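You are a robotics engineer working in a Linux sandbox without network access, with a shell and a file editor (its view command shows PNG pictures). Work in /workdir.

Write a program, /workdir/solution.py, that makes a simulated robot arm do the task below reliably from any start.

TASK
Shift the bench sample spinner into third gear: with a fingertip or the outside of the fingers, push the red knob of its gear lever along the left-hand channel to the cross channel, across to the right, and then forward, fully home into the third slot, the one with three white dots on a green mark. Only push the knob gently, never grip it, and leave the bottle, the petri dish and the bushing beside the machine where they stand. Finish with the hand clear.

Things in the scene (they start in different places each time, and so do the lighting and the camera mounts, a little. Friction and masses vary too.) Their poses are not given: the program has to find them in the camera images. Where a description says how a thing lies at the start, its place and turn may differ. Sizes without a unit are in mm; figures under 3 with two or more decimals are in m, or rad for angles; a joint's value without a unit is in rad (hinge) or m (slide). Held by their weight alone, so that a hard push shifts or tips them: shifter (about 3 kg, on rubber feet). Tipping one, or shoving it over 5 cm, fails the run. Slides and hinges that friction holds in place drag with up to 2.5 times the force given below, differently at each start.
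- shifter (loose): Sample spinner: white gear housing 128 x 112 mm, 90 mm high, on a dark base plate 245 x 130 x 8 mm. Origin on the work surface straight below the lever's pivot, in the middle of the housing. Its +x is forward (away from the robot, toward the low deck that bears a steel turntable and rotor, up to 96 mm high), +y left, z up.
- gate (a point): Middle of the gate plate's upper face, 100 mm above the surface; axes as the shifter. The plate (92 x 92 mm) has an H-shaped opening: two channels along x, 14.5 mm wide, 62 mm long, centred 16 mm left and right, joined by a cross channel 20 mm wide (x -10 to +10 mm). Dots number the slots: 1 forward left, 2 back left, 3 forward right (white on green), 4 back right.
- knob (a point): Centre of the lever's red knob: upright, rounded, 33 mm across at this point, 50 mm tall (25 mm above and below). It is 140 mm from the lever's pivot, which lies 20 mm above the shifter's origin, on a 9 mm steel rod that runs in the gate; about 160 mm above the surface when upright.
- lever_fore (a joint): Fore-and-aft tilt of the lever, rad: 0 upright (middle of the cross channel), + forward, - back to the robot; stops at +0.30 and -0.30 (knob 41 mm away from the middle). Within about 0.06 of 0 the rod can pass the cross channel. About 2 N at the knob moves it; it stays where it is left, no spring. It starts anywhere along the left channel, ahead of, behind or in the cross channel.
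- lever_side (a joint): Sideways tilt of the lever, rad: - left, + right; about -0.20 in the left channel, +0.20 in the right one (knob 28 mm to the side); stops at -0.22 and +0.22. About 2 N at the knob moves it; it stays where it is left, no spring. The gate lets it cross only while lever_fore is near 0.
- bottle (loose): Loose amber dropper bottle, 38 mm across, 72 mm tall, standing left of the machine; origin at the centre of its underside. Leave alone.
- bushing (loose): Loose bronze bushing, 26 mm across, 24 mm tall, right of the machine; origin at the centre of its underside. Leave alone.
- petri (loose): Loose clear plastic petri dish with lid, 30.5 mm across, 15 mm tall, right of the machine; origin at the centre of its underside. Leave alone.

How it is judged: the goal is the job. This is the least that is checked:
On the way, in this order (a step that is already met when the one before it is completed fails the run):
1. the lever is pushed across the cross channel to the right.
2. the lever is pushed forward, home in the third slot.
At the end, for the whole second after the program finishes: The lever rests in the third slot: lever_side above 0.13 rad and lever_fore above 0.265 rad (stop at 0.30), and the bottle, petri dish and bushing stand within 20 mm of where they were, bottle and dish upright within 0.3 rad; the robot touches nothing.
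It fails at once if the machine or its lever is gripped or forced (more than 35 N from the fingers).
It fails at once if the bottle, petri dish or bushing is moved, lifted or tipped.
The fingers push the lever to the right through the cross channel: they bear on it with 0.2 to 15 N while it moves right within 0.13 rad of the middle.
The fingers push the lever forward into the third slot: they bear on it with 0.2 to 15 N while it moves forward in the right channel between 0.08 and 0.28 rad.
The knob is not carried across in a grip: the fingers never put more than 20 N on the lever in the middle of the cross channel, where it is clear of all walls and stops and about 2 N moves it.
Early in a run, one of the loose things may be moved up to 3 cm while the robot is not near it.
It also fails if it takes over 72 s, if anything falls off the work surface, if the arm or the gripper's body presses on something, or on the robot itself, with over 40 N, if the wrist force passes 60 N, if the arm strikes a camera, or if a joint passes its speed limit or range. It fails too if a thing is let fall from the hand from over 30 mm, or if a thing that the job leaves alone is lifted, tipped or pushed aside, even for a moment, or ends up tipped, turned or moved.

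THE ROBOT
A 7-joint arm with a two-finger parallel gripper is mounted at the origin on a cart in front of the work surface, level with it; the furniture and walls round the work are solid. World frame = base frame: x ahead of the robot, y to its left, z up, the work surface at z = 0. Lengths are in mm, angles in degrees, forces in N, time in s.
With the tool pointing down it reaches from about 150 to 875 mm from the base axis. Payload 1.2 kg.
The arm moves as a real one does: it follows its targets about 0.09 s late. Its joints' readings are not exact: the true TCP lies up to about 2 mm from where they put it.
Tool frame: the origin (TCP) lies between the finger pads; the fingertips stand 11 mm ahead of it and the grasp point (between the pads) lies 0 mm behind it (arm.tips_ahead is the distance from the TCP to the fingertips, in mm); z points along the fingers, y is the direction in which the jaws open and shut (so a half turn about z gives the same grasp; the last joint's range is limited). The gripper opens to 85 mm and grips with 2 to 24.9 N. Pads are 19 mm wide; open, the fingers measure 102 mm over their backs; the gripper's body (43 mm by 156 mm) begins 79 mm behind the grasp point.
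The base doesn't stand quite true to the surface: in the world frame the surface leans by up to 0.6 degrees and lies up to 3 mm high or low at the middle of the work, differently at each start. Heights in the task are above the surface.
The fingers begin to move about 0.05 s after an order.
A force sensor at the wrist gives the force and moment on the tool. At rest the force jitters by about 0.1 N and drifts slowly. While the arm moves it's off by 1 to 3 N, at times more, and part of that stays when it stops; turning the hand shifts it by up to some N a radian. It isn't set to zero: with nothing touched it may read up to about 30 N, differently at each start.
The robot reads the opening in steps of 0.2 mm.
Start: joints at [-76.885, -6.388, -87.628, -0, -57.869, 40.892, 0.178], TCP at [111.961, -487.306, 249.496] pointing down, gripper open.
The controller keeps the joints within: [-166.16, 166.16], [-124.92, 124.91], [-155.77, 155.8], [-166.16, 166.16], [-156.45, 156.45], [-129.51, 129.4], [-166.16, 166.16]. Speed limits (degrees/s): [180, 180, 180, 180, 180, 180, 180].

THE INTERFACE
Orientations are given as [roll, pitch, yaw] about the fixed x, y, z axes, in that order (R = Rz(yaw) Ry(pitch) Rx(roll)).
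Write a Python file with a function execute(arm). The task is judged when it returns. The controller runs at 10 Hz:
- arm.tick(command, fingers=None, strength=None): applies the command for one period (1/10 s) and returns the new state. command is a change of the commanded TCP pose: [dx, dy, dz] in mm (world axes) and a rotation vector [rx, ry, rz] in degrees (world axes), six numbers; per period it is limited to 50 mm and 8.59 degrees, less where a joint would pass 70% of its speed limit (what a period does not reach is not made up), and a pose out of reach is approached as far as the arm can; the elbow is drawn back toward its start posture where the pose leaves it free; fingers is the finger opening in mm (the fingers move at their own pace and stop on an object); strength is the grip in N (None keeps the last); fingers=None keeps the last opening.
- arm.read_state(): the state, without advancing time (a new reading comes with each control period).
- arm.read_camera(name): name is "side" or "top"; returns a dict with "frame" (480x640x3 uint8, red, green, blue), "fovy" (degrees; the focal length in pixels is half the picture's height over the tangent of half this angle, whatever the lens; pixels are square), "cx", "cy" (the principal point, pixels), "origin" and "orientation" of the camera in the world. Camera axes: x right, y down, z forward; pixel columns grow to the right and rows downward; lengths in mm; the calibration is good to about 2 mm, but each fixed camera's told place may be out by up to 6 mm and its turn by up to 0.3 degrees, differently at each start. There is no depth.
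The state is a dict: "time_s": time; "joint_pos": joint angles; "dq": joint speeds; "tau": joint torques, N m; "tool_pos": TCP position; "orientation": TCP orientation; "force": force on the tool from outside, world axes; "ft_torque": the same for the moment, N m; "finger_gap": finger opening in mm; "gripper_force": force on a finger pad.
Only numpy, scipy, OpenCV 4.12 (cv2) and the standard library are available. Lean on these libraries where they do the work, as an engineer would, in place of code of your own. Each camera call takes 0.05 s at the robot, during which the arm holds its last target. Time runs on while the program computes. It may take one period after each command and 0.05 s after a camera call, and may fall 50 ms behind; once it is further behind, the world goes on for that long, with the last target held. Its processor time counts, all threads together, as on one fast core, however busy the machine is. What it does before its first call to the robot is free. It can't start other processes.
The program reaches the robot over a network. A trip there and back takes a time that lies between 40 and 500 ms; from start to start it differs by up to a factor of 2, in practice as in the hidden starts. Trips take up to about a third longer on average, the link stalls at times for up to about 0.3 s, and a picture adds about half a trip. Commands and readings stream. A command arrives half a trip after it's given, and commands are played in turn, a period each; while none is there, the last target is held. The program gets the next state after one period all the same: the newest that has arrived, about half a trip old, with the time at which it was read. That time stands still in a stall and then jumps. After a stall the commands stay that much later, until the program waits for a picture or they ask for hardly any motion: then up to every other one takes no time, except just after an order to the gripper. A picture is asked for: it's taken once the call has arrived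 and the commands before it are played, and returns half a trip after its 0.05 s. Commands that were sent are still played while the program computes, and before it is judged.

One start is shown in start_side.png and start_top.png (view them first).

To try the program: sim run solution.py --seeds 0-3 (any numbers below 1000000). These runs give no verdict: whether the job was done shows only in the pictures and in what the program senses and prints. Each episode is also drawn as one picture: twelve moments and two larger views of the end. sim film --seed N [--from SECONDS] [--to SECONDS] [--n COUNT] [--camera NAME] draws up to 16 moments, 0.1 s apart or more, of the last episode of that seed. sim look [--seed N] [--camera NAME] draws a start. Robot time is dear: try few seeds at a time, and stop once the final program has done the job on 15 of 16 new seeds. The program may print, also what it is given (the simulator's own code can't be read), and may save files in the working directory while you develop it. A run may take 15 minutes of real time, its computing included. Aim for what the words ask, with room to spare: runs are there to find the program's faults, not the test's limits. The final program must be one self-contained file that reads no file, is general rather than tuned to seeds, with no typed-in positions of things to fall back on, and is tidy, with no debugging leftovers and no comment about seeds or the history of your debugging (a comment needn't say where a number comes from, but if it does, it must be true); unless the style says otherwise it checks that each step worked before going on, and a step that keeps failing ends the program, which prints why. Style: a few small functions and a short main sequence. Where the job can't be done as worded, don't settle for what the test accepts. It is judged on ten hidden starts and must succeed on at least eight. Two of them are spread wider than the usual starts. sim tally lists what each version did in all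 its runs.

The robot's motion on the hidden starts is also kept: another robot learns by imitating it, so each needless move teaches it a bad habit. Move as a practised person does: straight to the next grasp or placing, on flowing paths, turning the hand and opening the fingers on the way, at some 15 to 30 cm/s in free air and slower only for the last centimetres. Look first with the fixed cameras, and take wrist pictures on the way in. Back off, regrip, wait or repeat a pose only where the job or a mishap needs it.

View /workdir/start_side.png

View /workdir/start_top.png

```bash
cd /workdir; ls -la; sim --help; sim run --help; sim look --help; sim film --help; python3 -V; nproc
```

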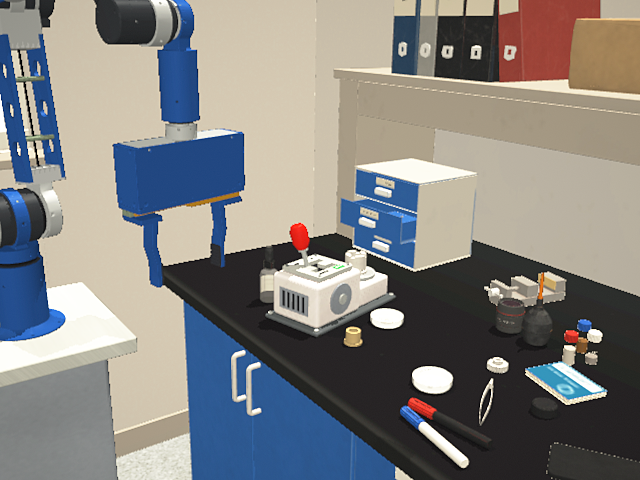

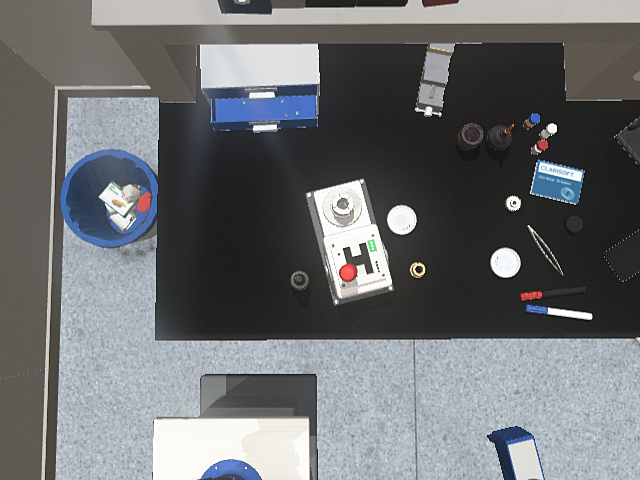

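```text
total 856
drwxr-xr-x  3 agent agent   4096 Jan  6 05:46 .
drwxr-xr-x 23 root  root    4096 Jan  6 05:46 ..
drwxr-xr-x  2 agent agent   4096 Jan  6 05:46 pics
-rw-r--r--  1 agent agent 385561 Jan  1  1970 start_side.png
-rw-r--r--  1 agent agent 472780 Jan  1  1970 start_top.png
usage: sim [-h] {run,look,film,tally} ...

positional arguments:
  {run,look,film,tally}

options:
  -h, --help            show this help message and exit
usage: sim run [-h] [--seeds SEEDS] [--film] program

positional arguments:
  program

options:
  -h, --help     show this help message and exit
  --seeds SEEDS
  --film
usage: sim look [-h] [--seed SEED] [--camera CAMERA]

options:
  -h, --help       show this help message and exit
  --seed SEED
  --camera CAMERA
usage: sim film [-h] [--seed SEED] [--from START] [--to STOP] [--n N]
                [--camera CAMERA]

options:
  -h, --help       show this help message and exit
  --seed SEED
  --from START
  --to STOP
  --n N
  --camera CAMERA
Python 3.13.15
4
```

```bash
cd /workdir; mkdir -p data; for s in 0 1 2 3; do sim look --seed $s; done; ls pics; sim tally
```

```bash
cd /workdir; python3 -c "
import cv2
for n,b in (('top',(270,160,450,320)),('side',(240,200,420,360))):
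    im=cv2.imread(f'start_{n}.png'); c=im[b[1]:b[3],b[0]:b[2]]
    cv2.imwrite(f'data/z_{n}.png',cv2.resize(c,None,fx=6,fy=6,interpolation=cv2.INTER_CUBIC))
"
```

```text
picture: /workdir/pics/look_1.png
picture: /workdir/pics/look_2.png
picture: /workdir/pics/look_3.png
picture: /workdir/pics/look_4.png
look_1.png
look_2.png
look_3.png
look_4.png
no runs yet
```

View /workdir/pics/look_1.png

View /workdir/pics/look_2.png

View /workdir/data/z_top.png

View /workdir/data/z_side.png

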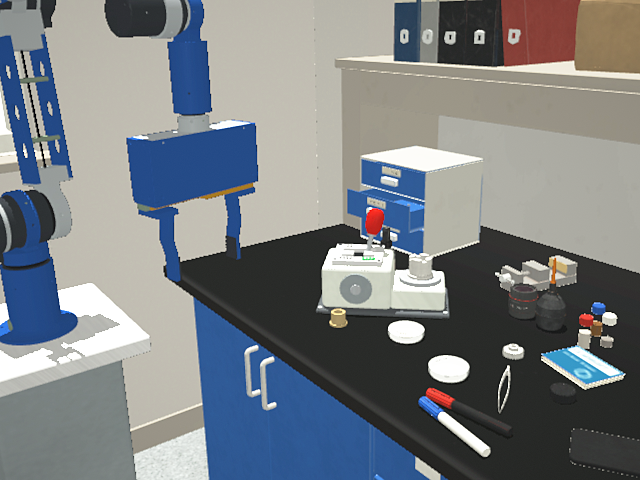

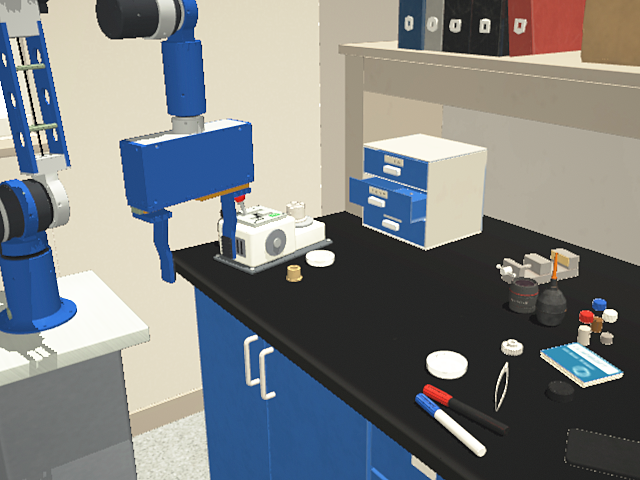

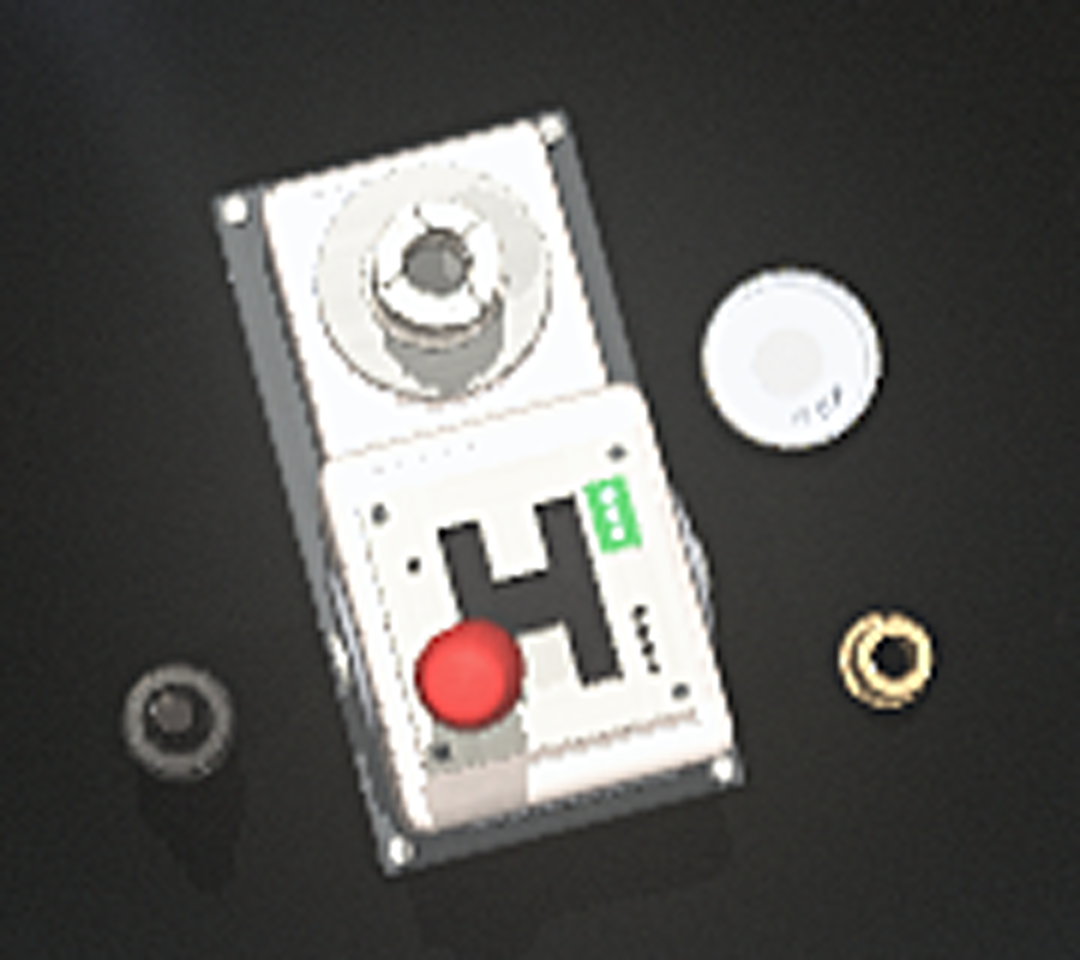

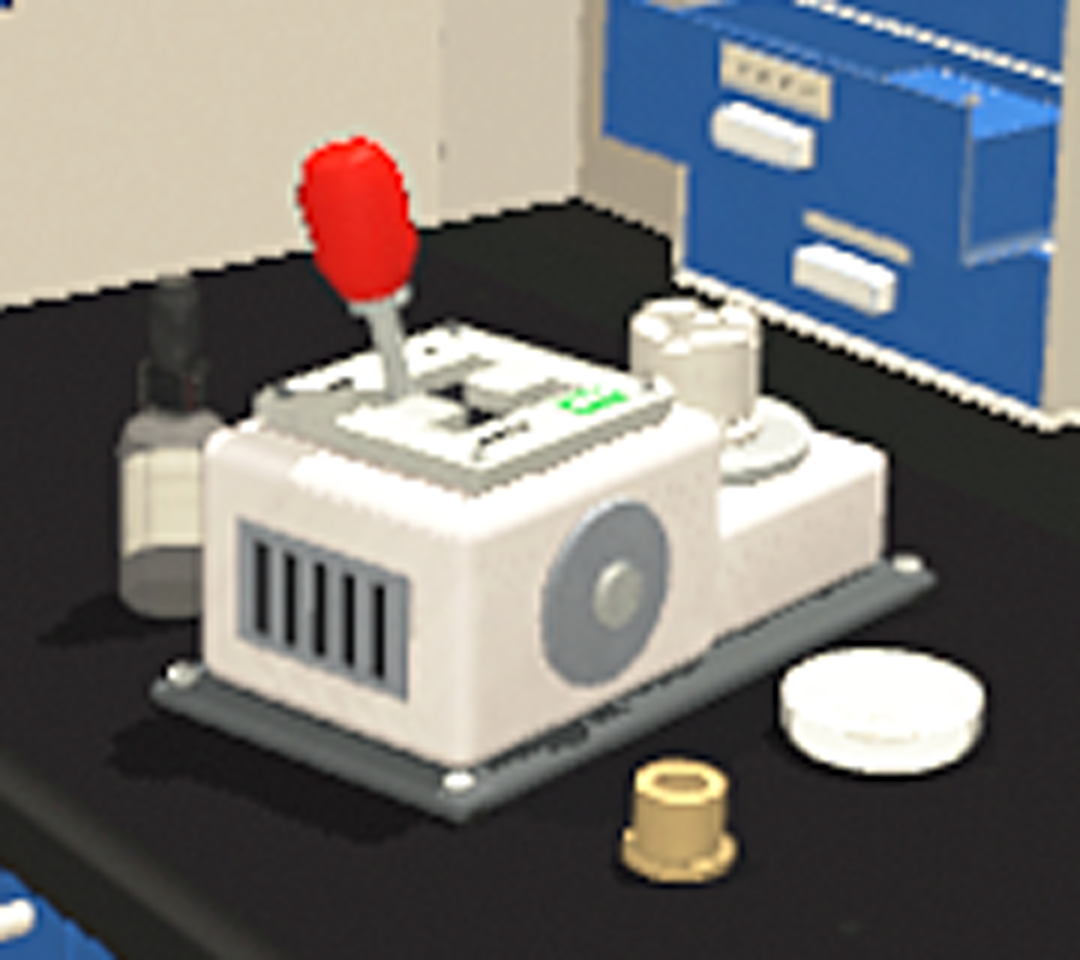

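```bash
cd /workdir; cat > capture.py <<'E'
import numpy as np, pickle, time, os
def execute(arm):
    s=arm.read_state()
    d={n:arm.read_camera(n) for n in ('top','side')}
    d['state']=s
    print(s, arm.tips_ahead)
    for n in ('top','side'): print({k:v for k,v in d[n].items() if k!='frame'})
    print(arm.read_state()['time_s'])
    pickle.dump(d,open(f'/workdir/data/cap_{time.time_ns()}.pkl','wb'))
E
sim run capture.py --seeds 0-3; ls data pics
```

```text
seed 0: ran (1.62 s)
  peaks (forces smoothed over 0.04 s; joint_speed as a share of its limit): {'wrist_N': 0.01, 'joint_speed': 0.0}
  printed:
    {'time_s': 0.0, 'joint_pos': array([-76.82300737,  -6.18236333, -87.63152394,   0.16503173,
           -58.20044695,  40.78438123,   0.19731795]), 'dq': array([-0.03999286, -0.01310951, -0.02675155,  0.01244003,  0.07908085,
            0.11878397,  0.01920914]), 'tau': array([-3.27676458e-02, -1.27098335e+01,  1.80722579e+01, -2.77301352e-01,
            1.29719140e+00,  8.57807840e-03,  1.30545767e-02]), 'tool_pos': array([ 113.25129942, -485.37083636,  247.15985761]), 'orientation': array([179.83829349,  -0.43451154, 103.005444  ]), 'force': array([  3.73028256,   7.23242573, -12.1183202 ]), 'ft_torque': array([ 0.23518787, -0.24480953, -0.07599369]), 'gripper_force': 0.0, 'finger_gap': 84.63} 11.0
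    {'fovy': 38.817126160787964, 'cx': 312.4546881332462, 'cy': 237.21352033634074, 'origin': array([ 399.204059  , -168.58847214, 1427.12926481]), 'orientation': array([-174.55435046,    0.21758966,  -89.84706944])}
    {'fovy': 39.21335870824232, 'cx': 325.811580838504, 'cy': 234.11261532753198, 'origin': array([ -219.68370278, -1208.14198783,   522.31608569]), 'orientation': array([-107.89347502,    1.48294057,  -36.05612294])}
    0.2667
seed 1: ran (1.57 s)
  peaks (forces smoothed over 0.04 s; joint_speed as a share of its limit): {'wrist_N': 0.22, 'joint_speed': 0.01}
  printed:
    {'time_s': 0.0, 'joint_pos': array([-76.87512989,  -6.17894214, -87.8805878 ,   0.16222139,
           -58.1884047 ,  40.74449875,   0.19481287]), 'dq': array([-0.02736173,  0.16526561,  0.04764976,  0.04673078, -0.13261481,
           -0.25042424, -0.02690011]), 'tau': array([ 8.69178430e-01, -1.28419351e+01,  1.52934315e+01, -2.27861264e-01,
            1.28534677e+00,  3.26790128e-02,  1.28822907e-02]), 'tool_pos': array([ 112.53441297, -484.37922618,  244.81003804]), 'orientation': array([179.84162567,  -0.63505598, 102.95523692]), 'force': array([ 1.09438427, -6.85009081, -3.12366422]), 'ft_torque': array([-0.08177337, -0.01171747, -0.02257107]), 'gripper_force': 0.0, 'finger_gap': 84.63} 11.0
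    {'fovy': 38.817126160787964, 'cx': 312.4546881332462, 'cy': 237.21352033634074, 'origin': array([ 410.49308208, -170.55813498, 1420.64039548]), 'orientation': array([-176.42307905,   -0.34059718,  -91.10169675])}
    {'fovy': 39.21335870824232, 'cx': 325.811580838504, 'cy': 234.11261532753198, 'origin': array([ -197.61999292, -1199.92518351,   554.7725387 ]), 'orientation': array([-110.37914546,    0.93258864,  -35.56923947])}
    0.2333
seed 2: ran (1.62 s)
  peaks (forces smoothed over 0.04 s; joint_speed as a share of its limit): {'wrist_N': 0.04, 'joint_speed': 0.0}
  printed:
    {'time_s': 0.0, 'joint_pos': array([-76.71755108,  -6.18204301, -87.6316286 ,   0.16391341,
           -58.19931166,  40.78277158,   0.19984701]), 'dq': array([ 0.09998091,  0.01103742,  0.05383751,  0.05521659, -0.00765059,
            0.01336275,  0.0500103 ]), 'tau': array([-6.27129297e-02, -1.26932625e+01,  1.80571826e+01, -2.75289565e-01,
            1.30438127e+00,  7.10724458e-03, -2.26782978e-03]), 'tool_pos': array([ 114.1404249 , -485.17850902,  247.15774512]), 'orientation': array([179.83941036,  -0.43219538, 103.1081888 ]), 'force': array([ -0.27834193,  -2.64713767, -10.38769459]), 'ft_torque': array([ 0.00236908,  0.16070928, -0.04258187]), 'gripper_force': 0.0, 'finger_gap': 84.63} 11.0
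    {'fovy': 38.817126160787964, 'cx': 312.4546881332462, 'cy': 237.21352033634074, 'origin': array([ 382.45663979, -188.90934474, 1447.88148622]), 'orientation': array([-174.63840989,    0.71808689,  -91.68112372])}
    {'fovy': 39.21335870824232, 'cx': 325.811580838504, 'cy': 234.11261532753198, 'origin': array([ -198.06002641, -1209.01859723,   534.53105506]), 'orientation': array([-107.58671697,    1.22548744,  -35.03061965])}
    0.275
seed 3: ran (1.6 s)
  peaks (forces smoothed over 0.04 s; joint_speed as a share of its limit): {'wrist_N': 0.15, 'joint_speed': 0.01}
  printed:
    {'time_s': 0.0, 'joint_pos': array([-7.67128231e+01, -6.17973800e+00, -8.78805470e+01,  4.83789211e-03,
           -5.81946917e+01,  4.07603759e+01,  1.95873668e-01]), 'dq': array([-2.23685489e-01,  1.29675524e-01, -1.06538675e-01, -2.47545441e-01,
            1.21923733e-01, -1.17621738e+00,  8.41830581e-04]), 'tau': array([ -0.14447836, -12.86921496,  15.28048126,  -0.54945025,
             1.2730481 ,   0.03909861,   0.01570905]), 'tool_pos': array([ 112.80594093, -484.19000577,  244.8161832 ]), 'orientation': array([179.99745479,  -0.65588911, 103.09204347]), 'force': array([ 3.40012713, -0.0365366 ,  0.27286845]), 'ft_torque': array([-0.0009554 , -0.04697119, -0.03446595]), 'gripper_force': 0.0, 'finger_gap': 84.63} 11.0
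    {'fovy': 38.817126160787964, 'cx': 312.4546881332462, 'cy': 237.21352033634074, 'origin': array([ 385.9412525 , -183.4379612 , 1440.09458393]), 'orientation': array([-174.95086239,    0.37423337,  -90.7127801 ])}
    {'fovy': 39.21335870824232, 'cx': 325.811580838504, 'cy': 234.11261532753198, 'origin': array([ -225.45211778, -1209.27217116,   527.57767181]), 'orientation': array([-108.56570476,   -2.06745391,  -34.90130562])}
    0.2667
4 run
data:
cap_1799214419266991773.pkl
cap_1799214419339811709.pkl
cap_1799214419405331785.pkl
cap_1799214419417273284.pkl
z_side.png
z_top.png

pics:
look_1.png
look_2.png
look_3.png
look_4.png
```

```bash
cd /workdir; for s in 4 5 6 7 8 9 10 11; do sim look --seed $s --camera top; done; python3 -c "
import cv2,pickle,glob,numpy as np
D=[pickle.load(open(f,'rb')) for f in sorted(glob.glob('data/cap*'))]
cv2.imwrite('data/m.png',np.vstack([np.hstack([d['top']['frame'],d['side']['frame']]) for d in D])[...,::-1])
I=[cv2.imread(f'pics/look_{i}.png') for i in range(5,13)]
print(I[0].shape)
cv2.imwrite('data/m2.png',np.vstack([np.hstack(I[i:i+2]) for i in range(0,8,2)]))
"
```

View /workdir/data/m.png

View /workdir/data/m2.png

```text
picture: /workdir/pics/look_5.png
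picture: /workdir/pics/look_6.png
picture: /workdir/pics/look_7.png
picture: /workdir/pics/look_8.png
picture: /workdir/pics/look_9.png
picture: /workdir/pics/look_10.png
picture: /workdir/pics/look_11.png
picture: /workdir/pics/look_12.png
(480, 640, 3)
```

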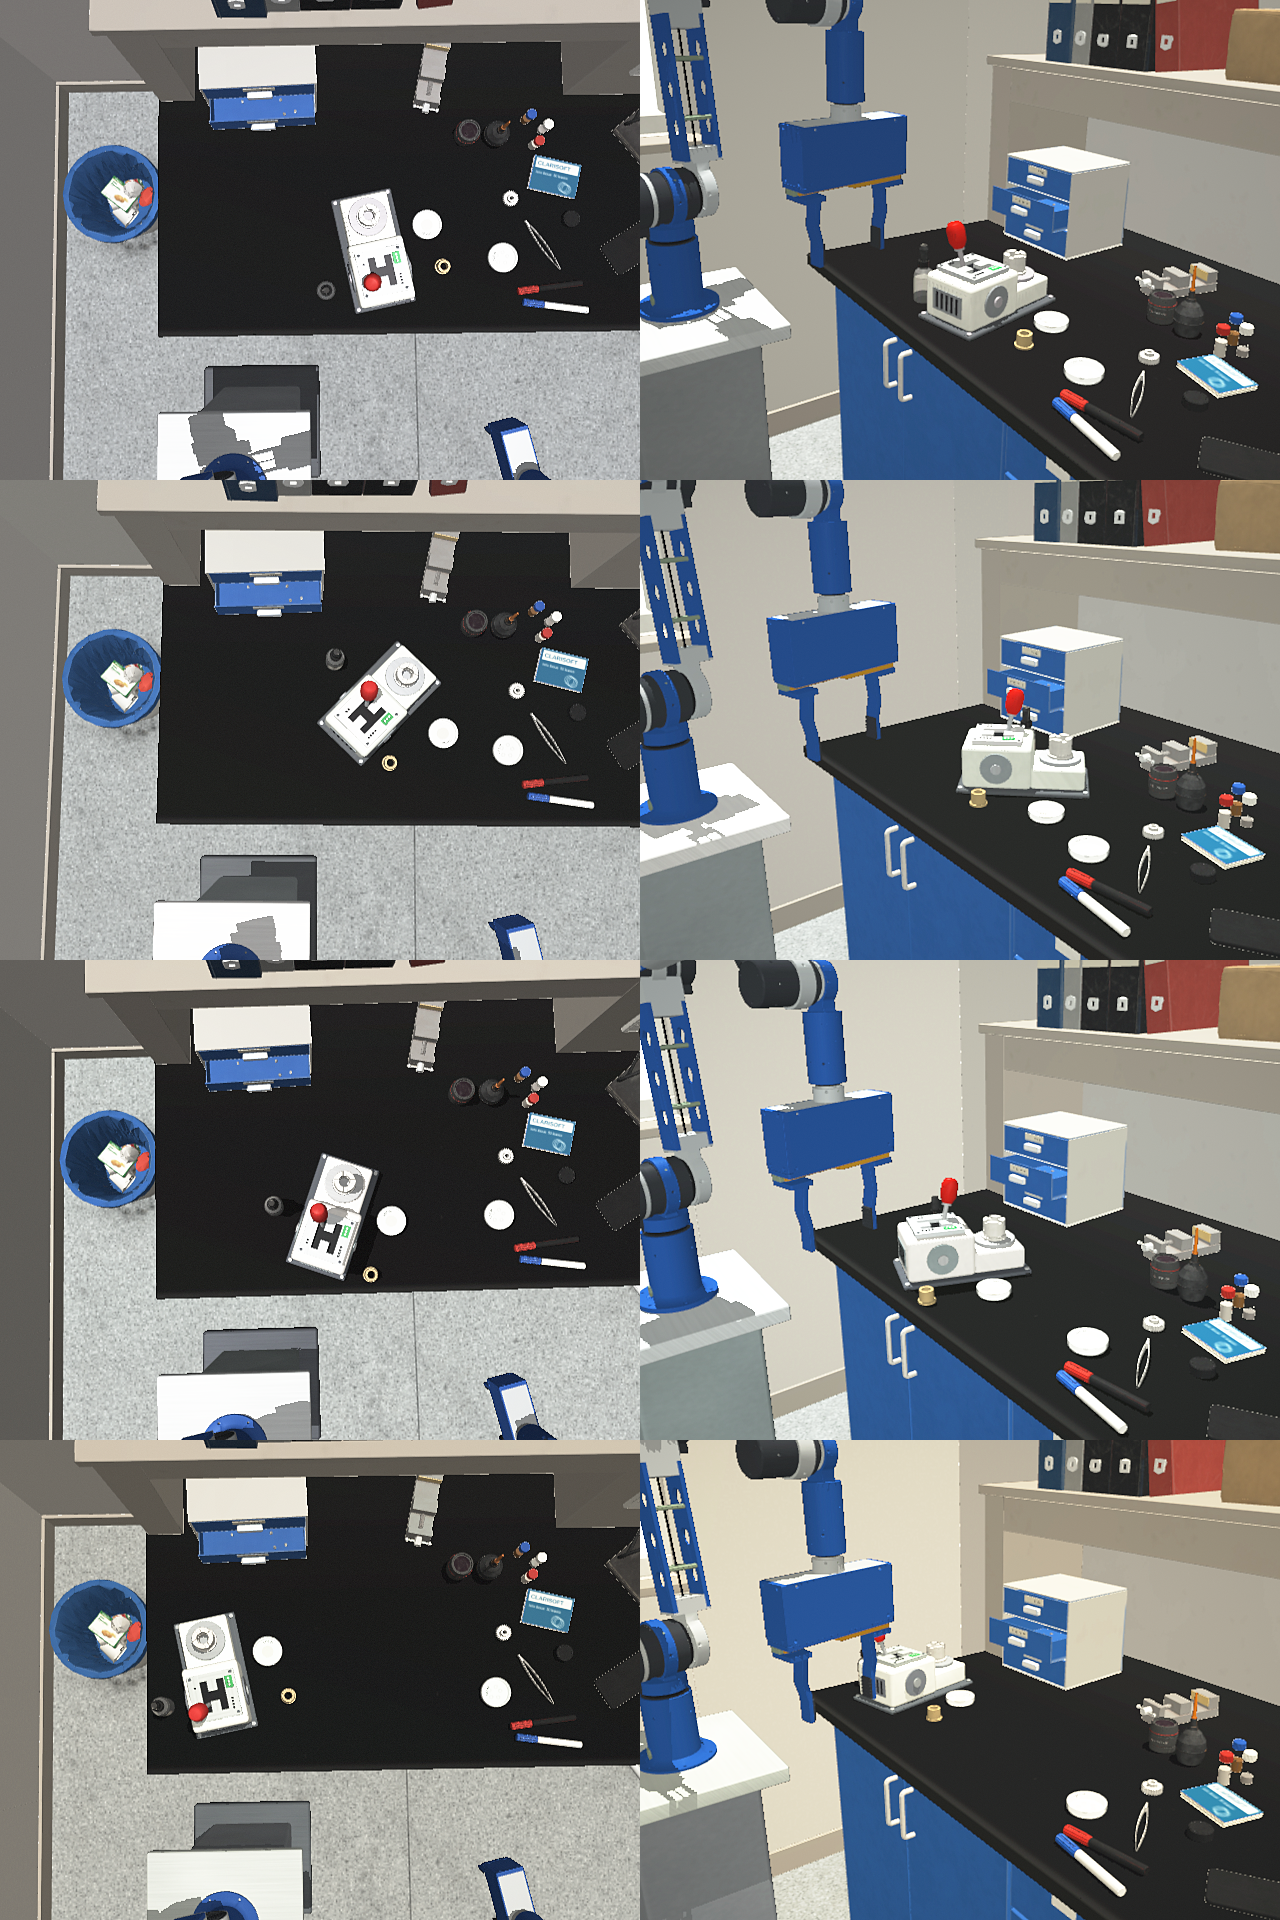

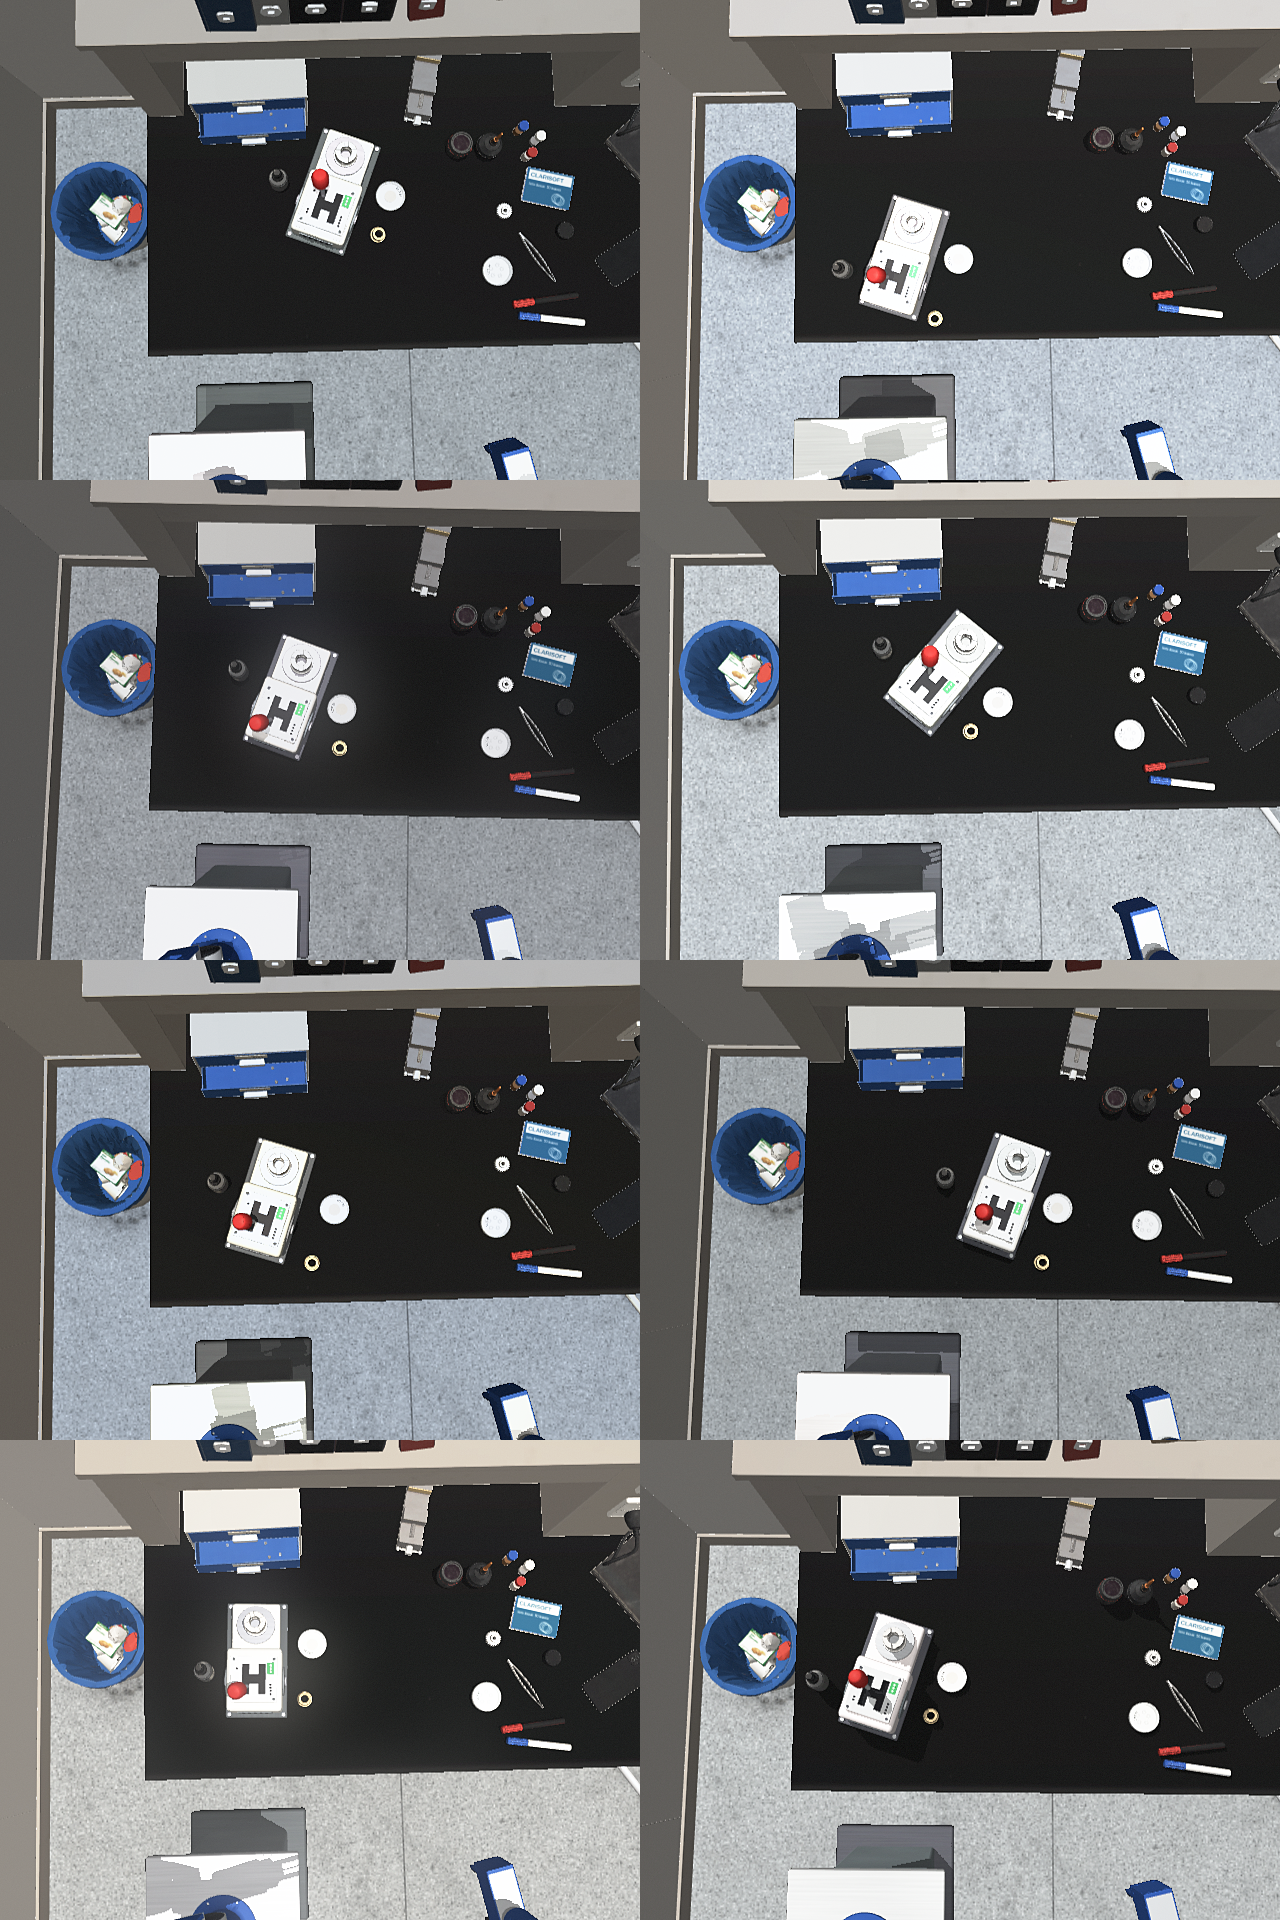

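```bash
cd /workdir; cat > vis.py <<'E'
import cv2, numpy as np
from scipy.optimize import least_squares
from scipy.ndimage import map_coordinates
from scipy.spatial.transform import Rotation as Rot
GATE_Z=100.; PIVOT_Z=20.; LEVER=140.
class Picture:
    def __init__(self, shot):
        self.rgb = shot["frame"].astype(np.float32)
        self.origin = np.asarray(shot["origin"], float)
        self.rot = Rot.from_euler("xyz", shot["orientation"], degrees=True)
        self.focal = self.rgb.shape[0] / 2 / np.tan(np.radians(shot["fovy"]) / 2)
        self.centre = np.array([shot["cx"], shot["cy"]])
    def pixel(self, p):
        c = (np.asarray(p) - self.origin) @ self.rot.as_matrix()
        return self.centre + self.focal * c[..., :2] / c[..., 2:]
    def point(self, px, z):
        ray = self.rot.apply([*((px - self.centre) / self.focal), 1])
        return self.origin + ray * (z - self.origin[2]) / ray[2]
def world(pose,p):
    return np.asarray(p)@Rot.from_euler('z',pose[2]).as_matrix().T+[pose[0],pose[1],0]
def blobs(m,amin):
    n,l,st,c=cv2.connectedComponentsWithStats(m.astype(np.uint8))
    return [(c[i],st[i,4]) for i in range(1,n) if st[i,4]>=amin]
E
cat > t1.py <<'E'
from vis import *
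import pickle,glob
D=[pickle.load(open(f,'rb')) for f in sorted(glob.glob('data/cap*'))]
out=[]
for d in D:
    P=Picture(d['top']); r,g,b=P.rgb.transpose(2,0,1)
    red=blobs((r>1.8*np.maximum(g,b))&(r>70),30)
    gr=blobs(cv2.morphologyEx((g-np.maximum(r,b)>30).astype(np.uint8),cv2.MORPH_CLOSE,np.ones((3,3))),10)
    print('red',[(P.point(c,157).round(),a) for c,a in red]); print('green',[(P.point(c,100).round(),a) for c,a in gr])
    G=P.point(max(gr,key=lambda x:x[1])[0],100)
    X,Y=np.meshgrid(np.arange(-46,46.1,1),np.arange(-46,46.1,1),indexing='ij')
    H=((abs(abs(Y)-16)<7.25)&(abs(X)<31))|((abs(X)<10)&(abs(Y)<16))
    T=cv2.GaussianBlur(1-H.astype(np.float32),(0,0),1.2)
    pts=np.dstack([X,Y,0*X+100]).reshape(-1,3)
    gray=np.clip((r-60)/100,0,1)
    def res(p):
        px=P.pixel(world(p,pts)); return map_coordinates(gray,px.T[::-1],order=1)-T.ravel()
    best=min((least_squares(res,[*(G[:2]-world([0,0,a],[22,-33,0])[:2]),a],x_scale=[1,1,.03],loss='soft_l1',f_scale=.3) for a in np.radians([-45,-25,0,20])),key=lambda s:s.cost)
    p=best.x; print(p[:2],np.degrees(p[2]),best.cost,'green at',world([0,0,-p[2]],G-[p[0],p[1],0]))
    X,Y=np.meshgrid(np.arange(70,-70,-.25),np.arange(70,-70,-.25),indexing='ij')
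    px=P.pixel(world(p,np.dstack([X,Y,0*X+100]))).astype(np.float32)
    im=cv2.remap(d['top']['frame'],px[...,0],px[...,1],cv2.INTER_CUBIC)
    H=((abs(abs(Y)-16)<7.25)&(abs(X)<31))|((abs(X)<10)&(abs(Y)<16))
    cv2.drawContours(im,cv2.findContours(H.astype(np.uint8),0,1)[0],-1,(0,255,255),1); out.append(im)
cv2.imwrite('data/m.png',np.vstack([np.hstack(out[:2]),np.hstack(out[2:])])[...,::-1])
d=D[0]
def tri(a,b):
    A=np.zeros((3,3));B=np.zeros(3)
    for P,px in ((Picture(d['top']),a),(Picture(d['side']),b)):
        u=P.point(np.array(px),0)-P.origin;u/=np.linalg.norm(u);M=np.eye(3)-np.outer(u,u);A+=M;B+=M@P.origin
    return np.linalg.solve(A,B).round()
print('shelf corner',tri((90,31),(988-640,59)),'cabinet',tri((316,83),(1068-640,170)), 'drawer',tri((309,124),(1056-640,207)))
c=d['side']['frame'][100:280,120:290]
cv2.imwrite('data/z.png',cv2.resize(c,None,fx=6,fy=6,interpolation=cv2.INTER_CUBIC)[...,::-1])
E
python3 t1.py
```

View /workdir/data/m.png

View /workdir/data/z.png

```text
red [(array([ 955., -417.,  157.]), np.int32(198)), (array([ 680., -612.,  157.]), np.int32(89)), (array([581., 140., 157.]), np.int32(193)), (array([ 414., -287.,  157.]), np.int32(248)), (array([ 396., -579.,  157.]), np.int32(169))]
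green [(array([621., 213., 100.]), np.int32(57)), (array([573., 186., 100.]), np.int32(22)), (array([ 464., -340.,  100.]), np.int32(84))]
[ 436.51933574 -312.28256996] 11.540192193181857 235.3138482749462 green at [ 21.17795007 -32.7383125  100.        ]
red [(array([ 967., -423.,  157.]), np.int32(372)), (array([ 682., -606.,  157.]), np.int32(97)), (array([586., 151., 157.]), np.int32(197)), (array([ 571., -269.,  157.]), np.int32(286)), (array([ 398., -572.,  157.]), np.int32(179))]
green [(array([628., 225., 100.]), np.int32(60)), (array([590., 236., 100.]), np.int32(18)), (array([578., 196., 100.]), np.int32(23)), (array([ 524., -308.,  100.]), np.int32(85))]
[ 531.96902689 -269.21635354] -44.87873399358295 103.15201303482056 green at [ 21.47624477 -33.07424968 100.        ]
red [(array([ 683., -606.,  157.]), np.int32(89)), (array([582., 148., 157.]), np.int32(194)), (array([ 475., -187.,  157.]), np.int32(268)), (array([ 399., -573.,  157.]), np.int32(168))]
green [(array([624., 221., 100.]), np.int32(57)), (array([593., 242., 100.]), np.int32(11)), (array([577., 193., 100.]), np.int32(27)), (array([ 440., -240.,  100.]), np.int32(81))]
[ 432.28209275 -200.75297459] -20.311347659974906 83.14353174090385 green at [ 20.54896533 -33.72158301 100.        ]
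red [(array([ 677., -597.,  157.]), np.int32(84)), (array([580., 151., 157.]), np.int32(207)), (array([429.,  34., 157.]), np.int32(291)), (array([ 395., -565.,  157.]), np.int32(174))]
green [(array([620., 226., 100.]), np.int32(56)), (array([572., 197., 100.]), np.int32(28)), (array([489., -17., 100.]), np.int32(95))]
[462.20493232  11.85835764] 11.629294320556037 99.81444155573844 green at [ 20.2804946  -33.30659375 100.        ]
shelf corner [806. 166. 410.] cabinet [ 778. -184.  207.] drawer [ 734. -179.  126.]
```

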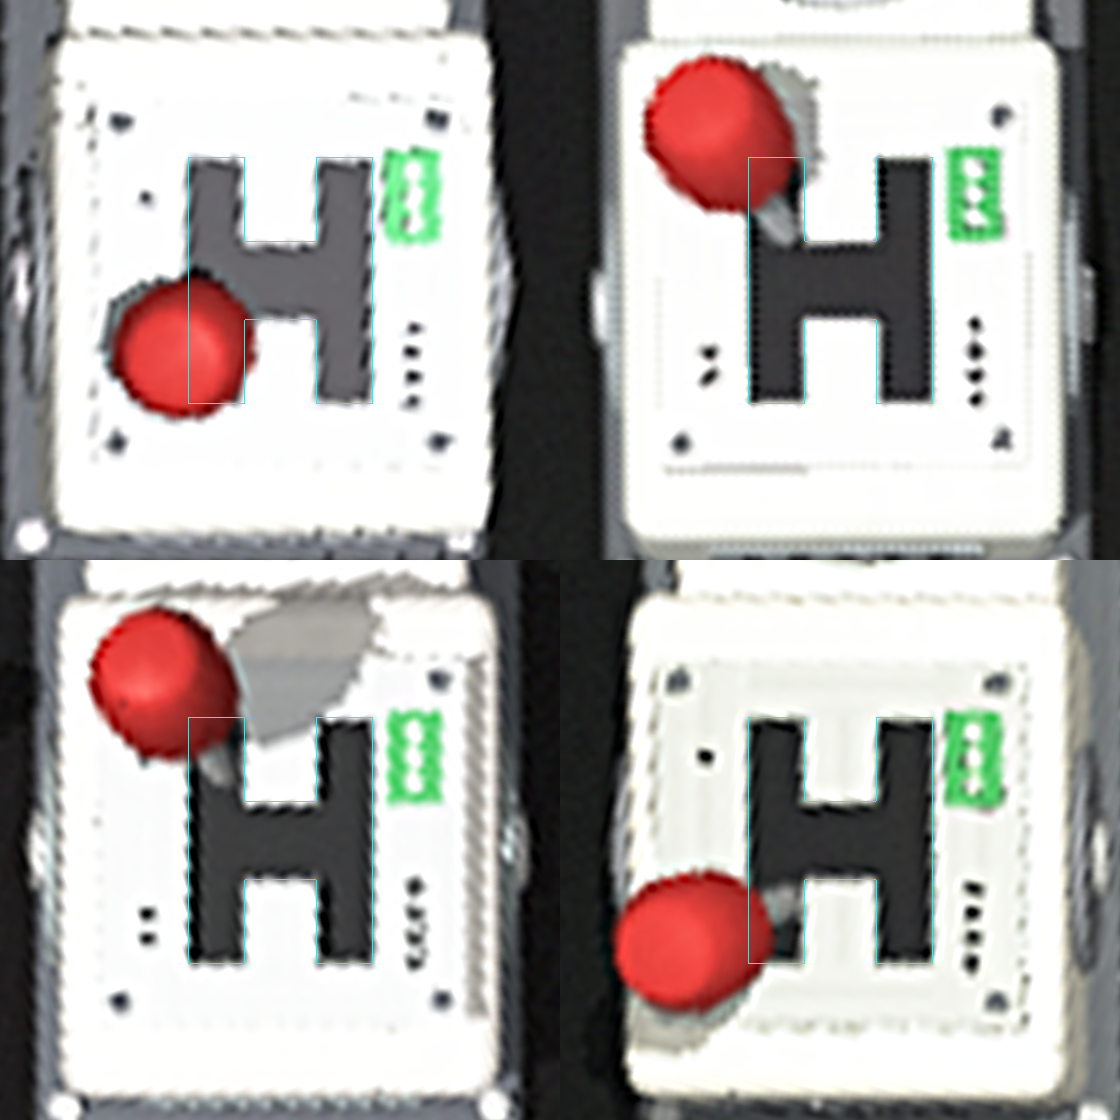

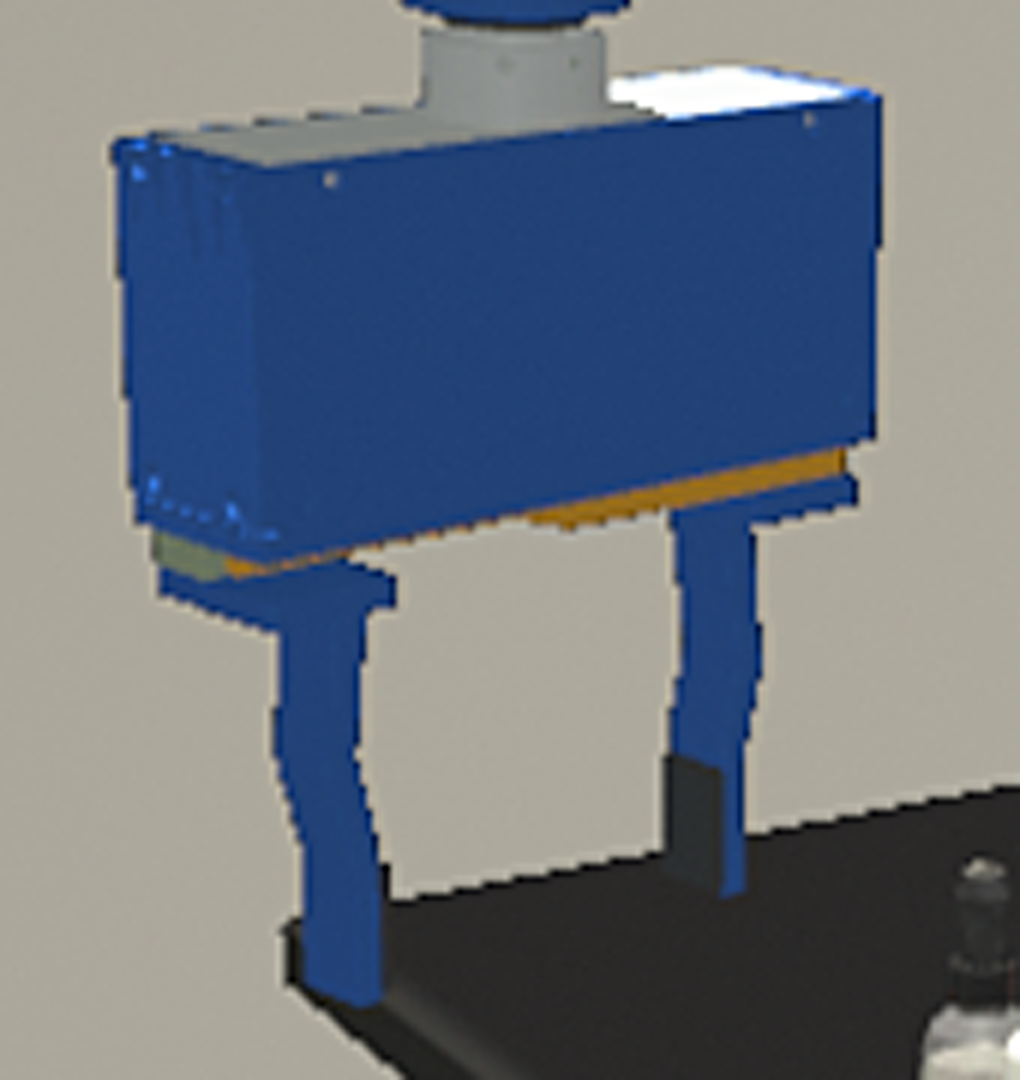

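```bash
cd /workdir; cat > solution.py <<'E'
"""Shift the sample spinner into third gear by pushing its knob with the closed fingers.

The hand leans to the machine's left of the top camera's line of sight, so that one picture
shows gate, knob and fingertip together and the camera's mounting error cancels out.
Lengths are in mm. Machine frame: x forward, y left, z up, origin below the lever's pivot.
"""
import cv2
import numpy as np
from scipy.interpolate import BSpline
from scipy.ndimage import map_coordinates
from scipy.optimize import least_squares
from scipy.spatial.transform import Rotation

GATE_Z, PIVOT_Z, LEVER, KNOB_RADIUS = 100.0, 20.0, 140.0, 16.5
GREEN_MARK = np.array([21.0, -33.0, 0.0])
FINGER_HALF_WIDTH, FINGER_THICKNESS = 9.5, 8.5
LEAN = np.radians(22)
PERIOD, ACCELERATION = 0.1, 500.0


class Failure(Exception):
    """The job cannot go on."""


class Picture:
    """A picture from the top camera, with its projection."""

    def __init__(self, arm):
        shot = arm.read_camera("top")
        self.red, self.green, self.blue = shot["frame"].astype(np.float32).transpose(2, 0, 1)
        self.origin = np.asarray(shot["origin"], float)
        self.axes = Rotation.from_euler("xyz", shot["orientation"], degrees=True).as_matrix()
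        self.focal = len(self.red) / 2 / np.tan(np.radians(shot["fovy"]) / 2)
        self.centre = np.array([shot["cx"], shot["cy"]])

    def pixel(self, points):
        local = (points - self.origin) @ self.axes
        return self.centre + self.focal * local[..., :2] / local[..., 2:]

    def point(self, pixel, z):
        ray = self.axes @ [*((pixel - self.centre) / self.focal), 1.0]
        return self.origin + ray * (z - self.origin[2]) / ray[2]

    def sample(self, image, points):
        pixels = np.moveaxis(self.pixel(points), -1, 0)
        return map_coordinates(image, pixels[::-1], order=1, mode="nearest")


class Machine:
    """The spinner's place and turn on the bench."""

    def __init__(self, x, y, yaw):
        self.origin = np.array([x, y, 0.0])
        self.axes = Rotation.from_euler("z", yaw).as_matrix()

    def world(self, points):
        return points @ self.axes.T + self.origin

    def local(self, points):
        return (points - self.origin) @ self.axes


def blob_centres(mask, min_area):
    _, _, stats, centres = cv2.connectedComponentsWithStats(mask.astype(np.uint8))
    return centres[1:][stats[1:, cv2.CC_STAT_AREA] >= min_area]


def knob_at(x, y):
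    return np.array([x, y, PIVOT_Z + np.sqrt(LEVER**2 - x**2 - y**2)])


def red_spots(picture):
    return blob_centres(picture.red > 1.6 * np.maximum(picture.green, picture.blue) + 10, 120)


def fit_gate(picture, mark, knob_pixel):
    """Fit the dark H beside a green mark; return (correlation, machine)."""
    x, y = np.mgrid[-40:41, -28:29].astype(float)
    opening = np.clip(np.maximum(np.minimum(7.25 - abs(abs(y) - 16), 31 - abs(x)),
                                 np.minimum(10 - abs(x), 16 - abs(y))) + 0.5, 0, 1)
    model = cv2.GaussianBlur(1 - opening, (0, 0), 1.2)[::2, ::2].ravel()
    grid = np.dstack([x, y, np.full_like(x, GATE_Z)])[::2, ::2].reshape(-1, 3)

    def compare(pose):
        points = Machine(*pose).world(grid)
        return picture.sample(picture.green, points), np.linalg.norm(picture.pixel(points) - knob_pixel, axis=1) > 13

    def score(pose):
        seen, clear = compare(pose)
        return np.corrcoef(seen[clear], model[clear])[0, 1]

    pose = max(([*(mark - Machine(0, 0, yaw).world(GREEN_MARK))[:2], yaw]
                for yaw in np.radians(np.arange(-180, 180, 8))), key=score)
    seen, clear = compare(pose)
    dark, light = np.percentile(seen[clear], [12, 80])
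    fit = least_squares(lambda p: ((compare(p)[0] - dark) / max(light - dark, 1) - model)[clear], pose,
                        x_scale=[1, 1, 0.03], loss="cauchy", f_scale=0.3, xtol=1e-5, max_nfev=20)
    return score(fit.x), Machine(*fit.x)


def find_machine(picture):
    greenness = picture.green - np.maximum(picture.red, picture.blue)
    green = cv2.morphologyEx((greenness > 25).astype(np.uint8), cv2.MORPH_CLOSE, np.ones((3, 3)))
    fits = [fit_gate(picture, picture.point(mark, GATE_Z), spot)
            for spot in red_spots(picture) for mark in blob_centres(green, 30)
            if np.linalg.norm(mark - spot) < 65]
    score, machine = max(fits, key=lambda fit: fit[0], default=(0, None))
    return machine if score > 0.7 else None


def find_knob(picture, machine):
    for spot in red_spots(picture):
        knob = machine.local(picture.point(spot, PIVOT_Z + LEVER))
        if np.hypot(*knob[:2]) < 70:
            knob = machine.local(picture.point(spot, knob_at(*knob[:2])[2]))
            return knob_at(*knob[:2])


def hand_orientation(picture, machine):
    sight = machine.world(knob_at(0, 0)) - picture.origin
    sight /= np.linalg.norm(sight)
    left = machine.axes[:, 1]
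    jaw = np.cross(sight, left)
    jaw /= np.linalg.norm(jaw)
    along = Rotation.from_rotvec(-LEAN * jaw).apply(sight)
    return Rotation.from_matrix(np.column_stack([np.cross(jaw, along), jaw, along]))


class Hand:
    def __init__(self, arm):
        self.arm = arm
        state = arm.read_state()
        self.position = np.array(state["tool_pos"], float)
        self.rotation = Rotation.from_euler("xyz", state["orientation"], degrees=True)

    def step(self, position, rotation):
        turn = (rotation * self.rotation.inv()).as_rotvec(degrees=True)
        state = self.arm.tick([*(position - self.position), *turn], fingers=0, strength=10)
        self.position, self.rotation = position, rotation
        return state

    def glide(self, via, speed, rotation):
        points = np.array([self.position, *via])
        knots = np.r_[0, 0, np.linspace(0, 1, len(points) - 1), 1, 1]
        path = BSpline(knots, points, 2)(np.linspace(0, 1, 300))
        s = np.r_[0, np.cumsum(np.linalg.norm(np.diff(path, axis=0), axis=1))]
        v = np.minimum(speed, np.sqrt(2 * ACCELERATION * np.minimum(s, s[-1] - s)))
        t = np.r_[0, np.cumsum(2 * np.diff(s) / (v[1:] + v[:-1]))]
        start = self.rotation
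        turn = (rotation * start.inv()).as_rotvec()
        for now in np.linspace(0, t[-1], int(np.ceil(t[-1] / PERIOD)) + 1)[1:]:
            u = np.interp(now, t, s) / s[-1]
            self.step(np.array([np.interp(now, t, c) for c in path.T]), Rotation.from_rotvec(u * turn) * start)


def execute(arm):
    hand = Hand(arm)
    picture = Picture(arm)
    machine = find_machine(picture)
    knob = find_knob(picture, machine)
    rotation = hand_orientation(picture, machine)
    up = -rotation.as_matrix()[:, 2]
    print(machine.origin, knob, up)
    ready = machine.world(knob + [np.sign(knob[0]) * 42, 0, 0])
    hover = ready + 55 * up
    hand.glide([hover + [0, 0, 60], hover], 280, rotation)
    Picture(arm); arm.read_camera("side")
    left = machine.world(knob + [0, 55, 5])
    hand.glide([machine.world(knob + [np.sign(knob[0]) * 42, 55, 20]), left], 120, rotation)
    Picture(arm); arm.read_camera("side")
    for _ in range(5): hand.step(hand.position, rotation)
    Picture(arm)
E
cat > dev.py <<'E'
import numpy as np, pickle, time, sys, importlib.util
spec=importlib.util.spec_from_file_location('sol','/workdir/solution.py'); sol=importlib.util.module_from_spec(spec); spec.loader.exec_module(sol)
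class Spy:
    def __init__(s,arm): s.a=arm; s.log=[]; s.tips_ahead=arm.tips_ahead
    def tick(s,c,**k):
        st=s.a.tick(c,**k); s.log.append(('tick',np.array(c),st)); return st
    def read_state(s):
        st=s.a.read_state(); s.log.append(('state',None,st)); return st
    def read_camera(s,n):
        d=s.a.read_camera(n); s.log.append((n,d,s.a.read_state())); return d
def execute(arm):
    s=Spy(arm)
    try: sol.execute(s)
    finally:
        f=f'/workdir/data/run_{time.time_ns()}.pkl'; pickle.dump(s.log,open(f,'wb')); print(f)
E
cat > t2.py <<'E'
import pickle,glob,time,numpy as np, solution as S
class A:
    def __init__(s,d): s.d=d
    def read_camera(s,n): return s.d
for f in sorted(glob.glob('data/cap*')):
    P=S.Picture(A(pickle.load(open(f,'rb'))['top'])); t=time.time(); m=S.find_machine(P); k=S.find_knob(P,m)
    print(m.origin,k,time.time()-t,S.hand_orientation(P,m).as_matrix().T.round(2).tolist())
E
python3 t2.py
```

```text
[ 435.9204613  -312.16582025    0.        ] [-16.24716479  28.58143595 156.08501444] 0.0648038387298584 [[-0.18, 0.86, -0.47], [0.98, 0.21, 0.02], [0.11, -0.46, -0.88]]
[ 532.1664729  -269.10623192    0.        ] [ 28.13515927  27.34408065 154.39015614] 0.06220746040344238 [[0.69, 0.63, -0.36], [0.71, -0.69, 0.13], [-0.17, -0.34, -0.93]]
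[ 432.07061452 -200.5881021     0.        ] [ 35.67260021  27.51678413 152.55297879] 0.0466761589050293 [[0.34, 0.87, -0.37], [0.94, -0.35, 0.04], [-0.09, -0.36, -0.93]]
[461.84694597  12.0134481    0.        ] [-27.61029843  28.16299098 154.3298826 ] 0.058110713958740234 [[-0.17, 0.95, -0.25], [0.98, 0.19, 0.07], [0.11, -0.23, -0.97]]
```

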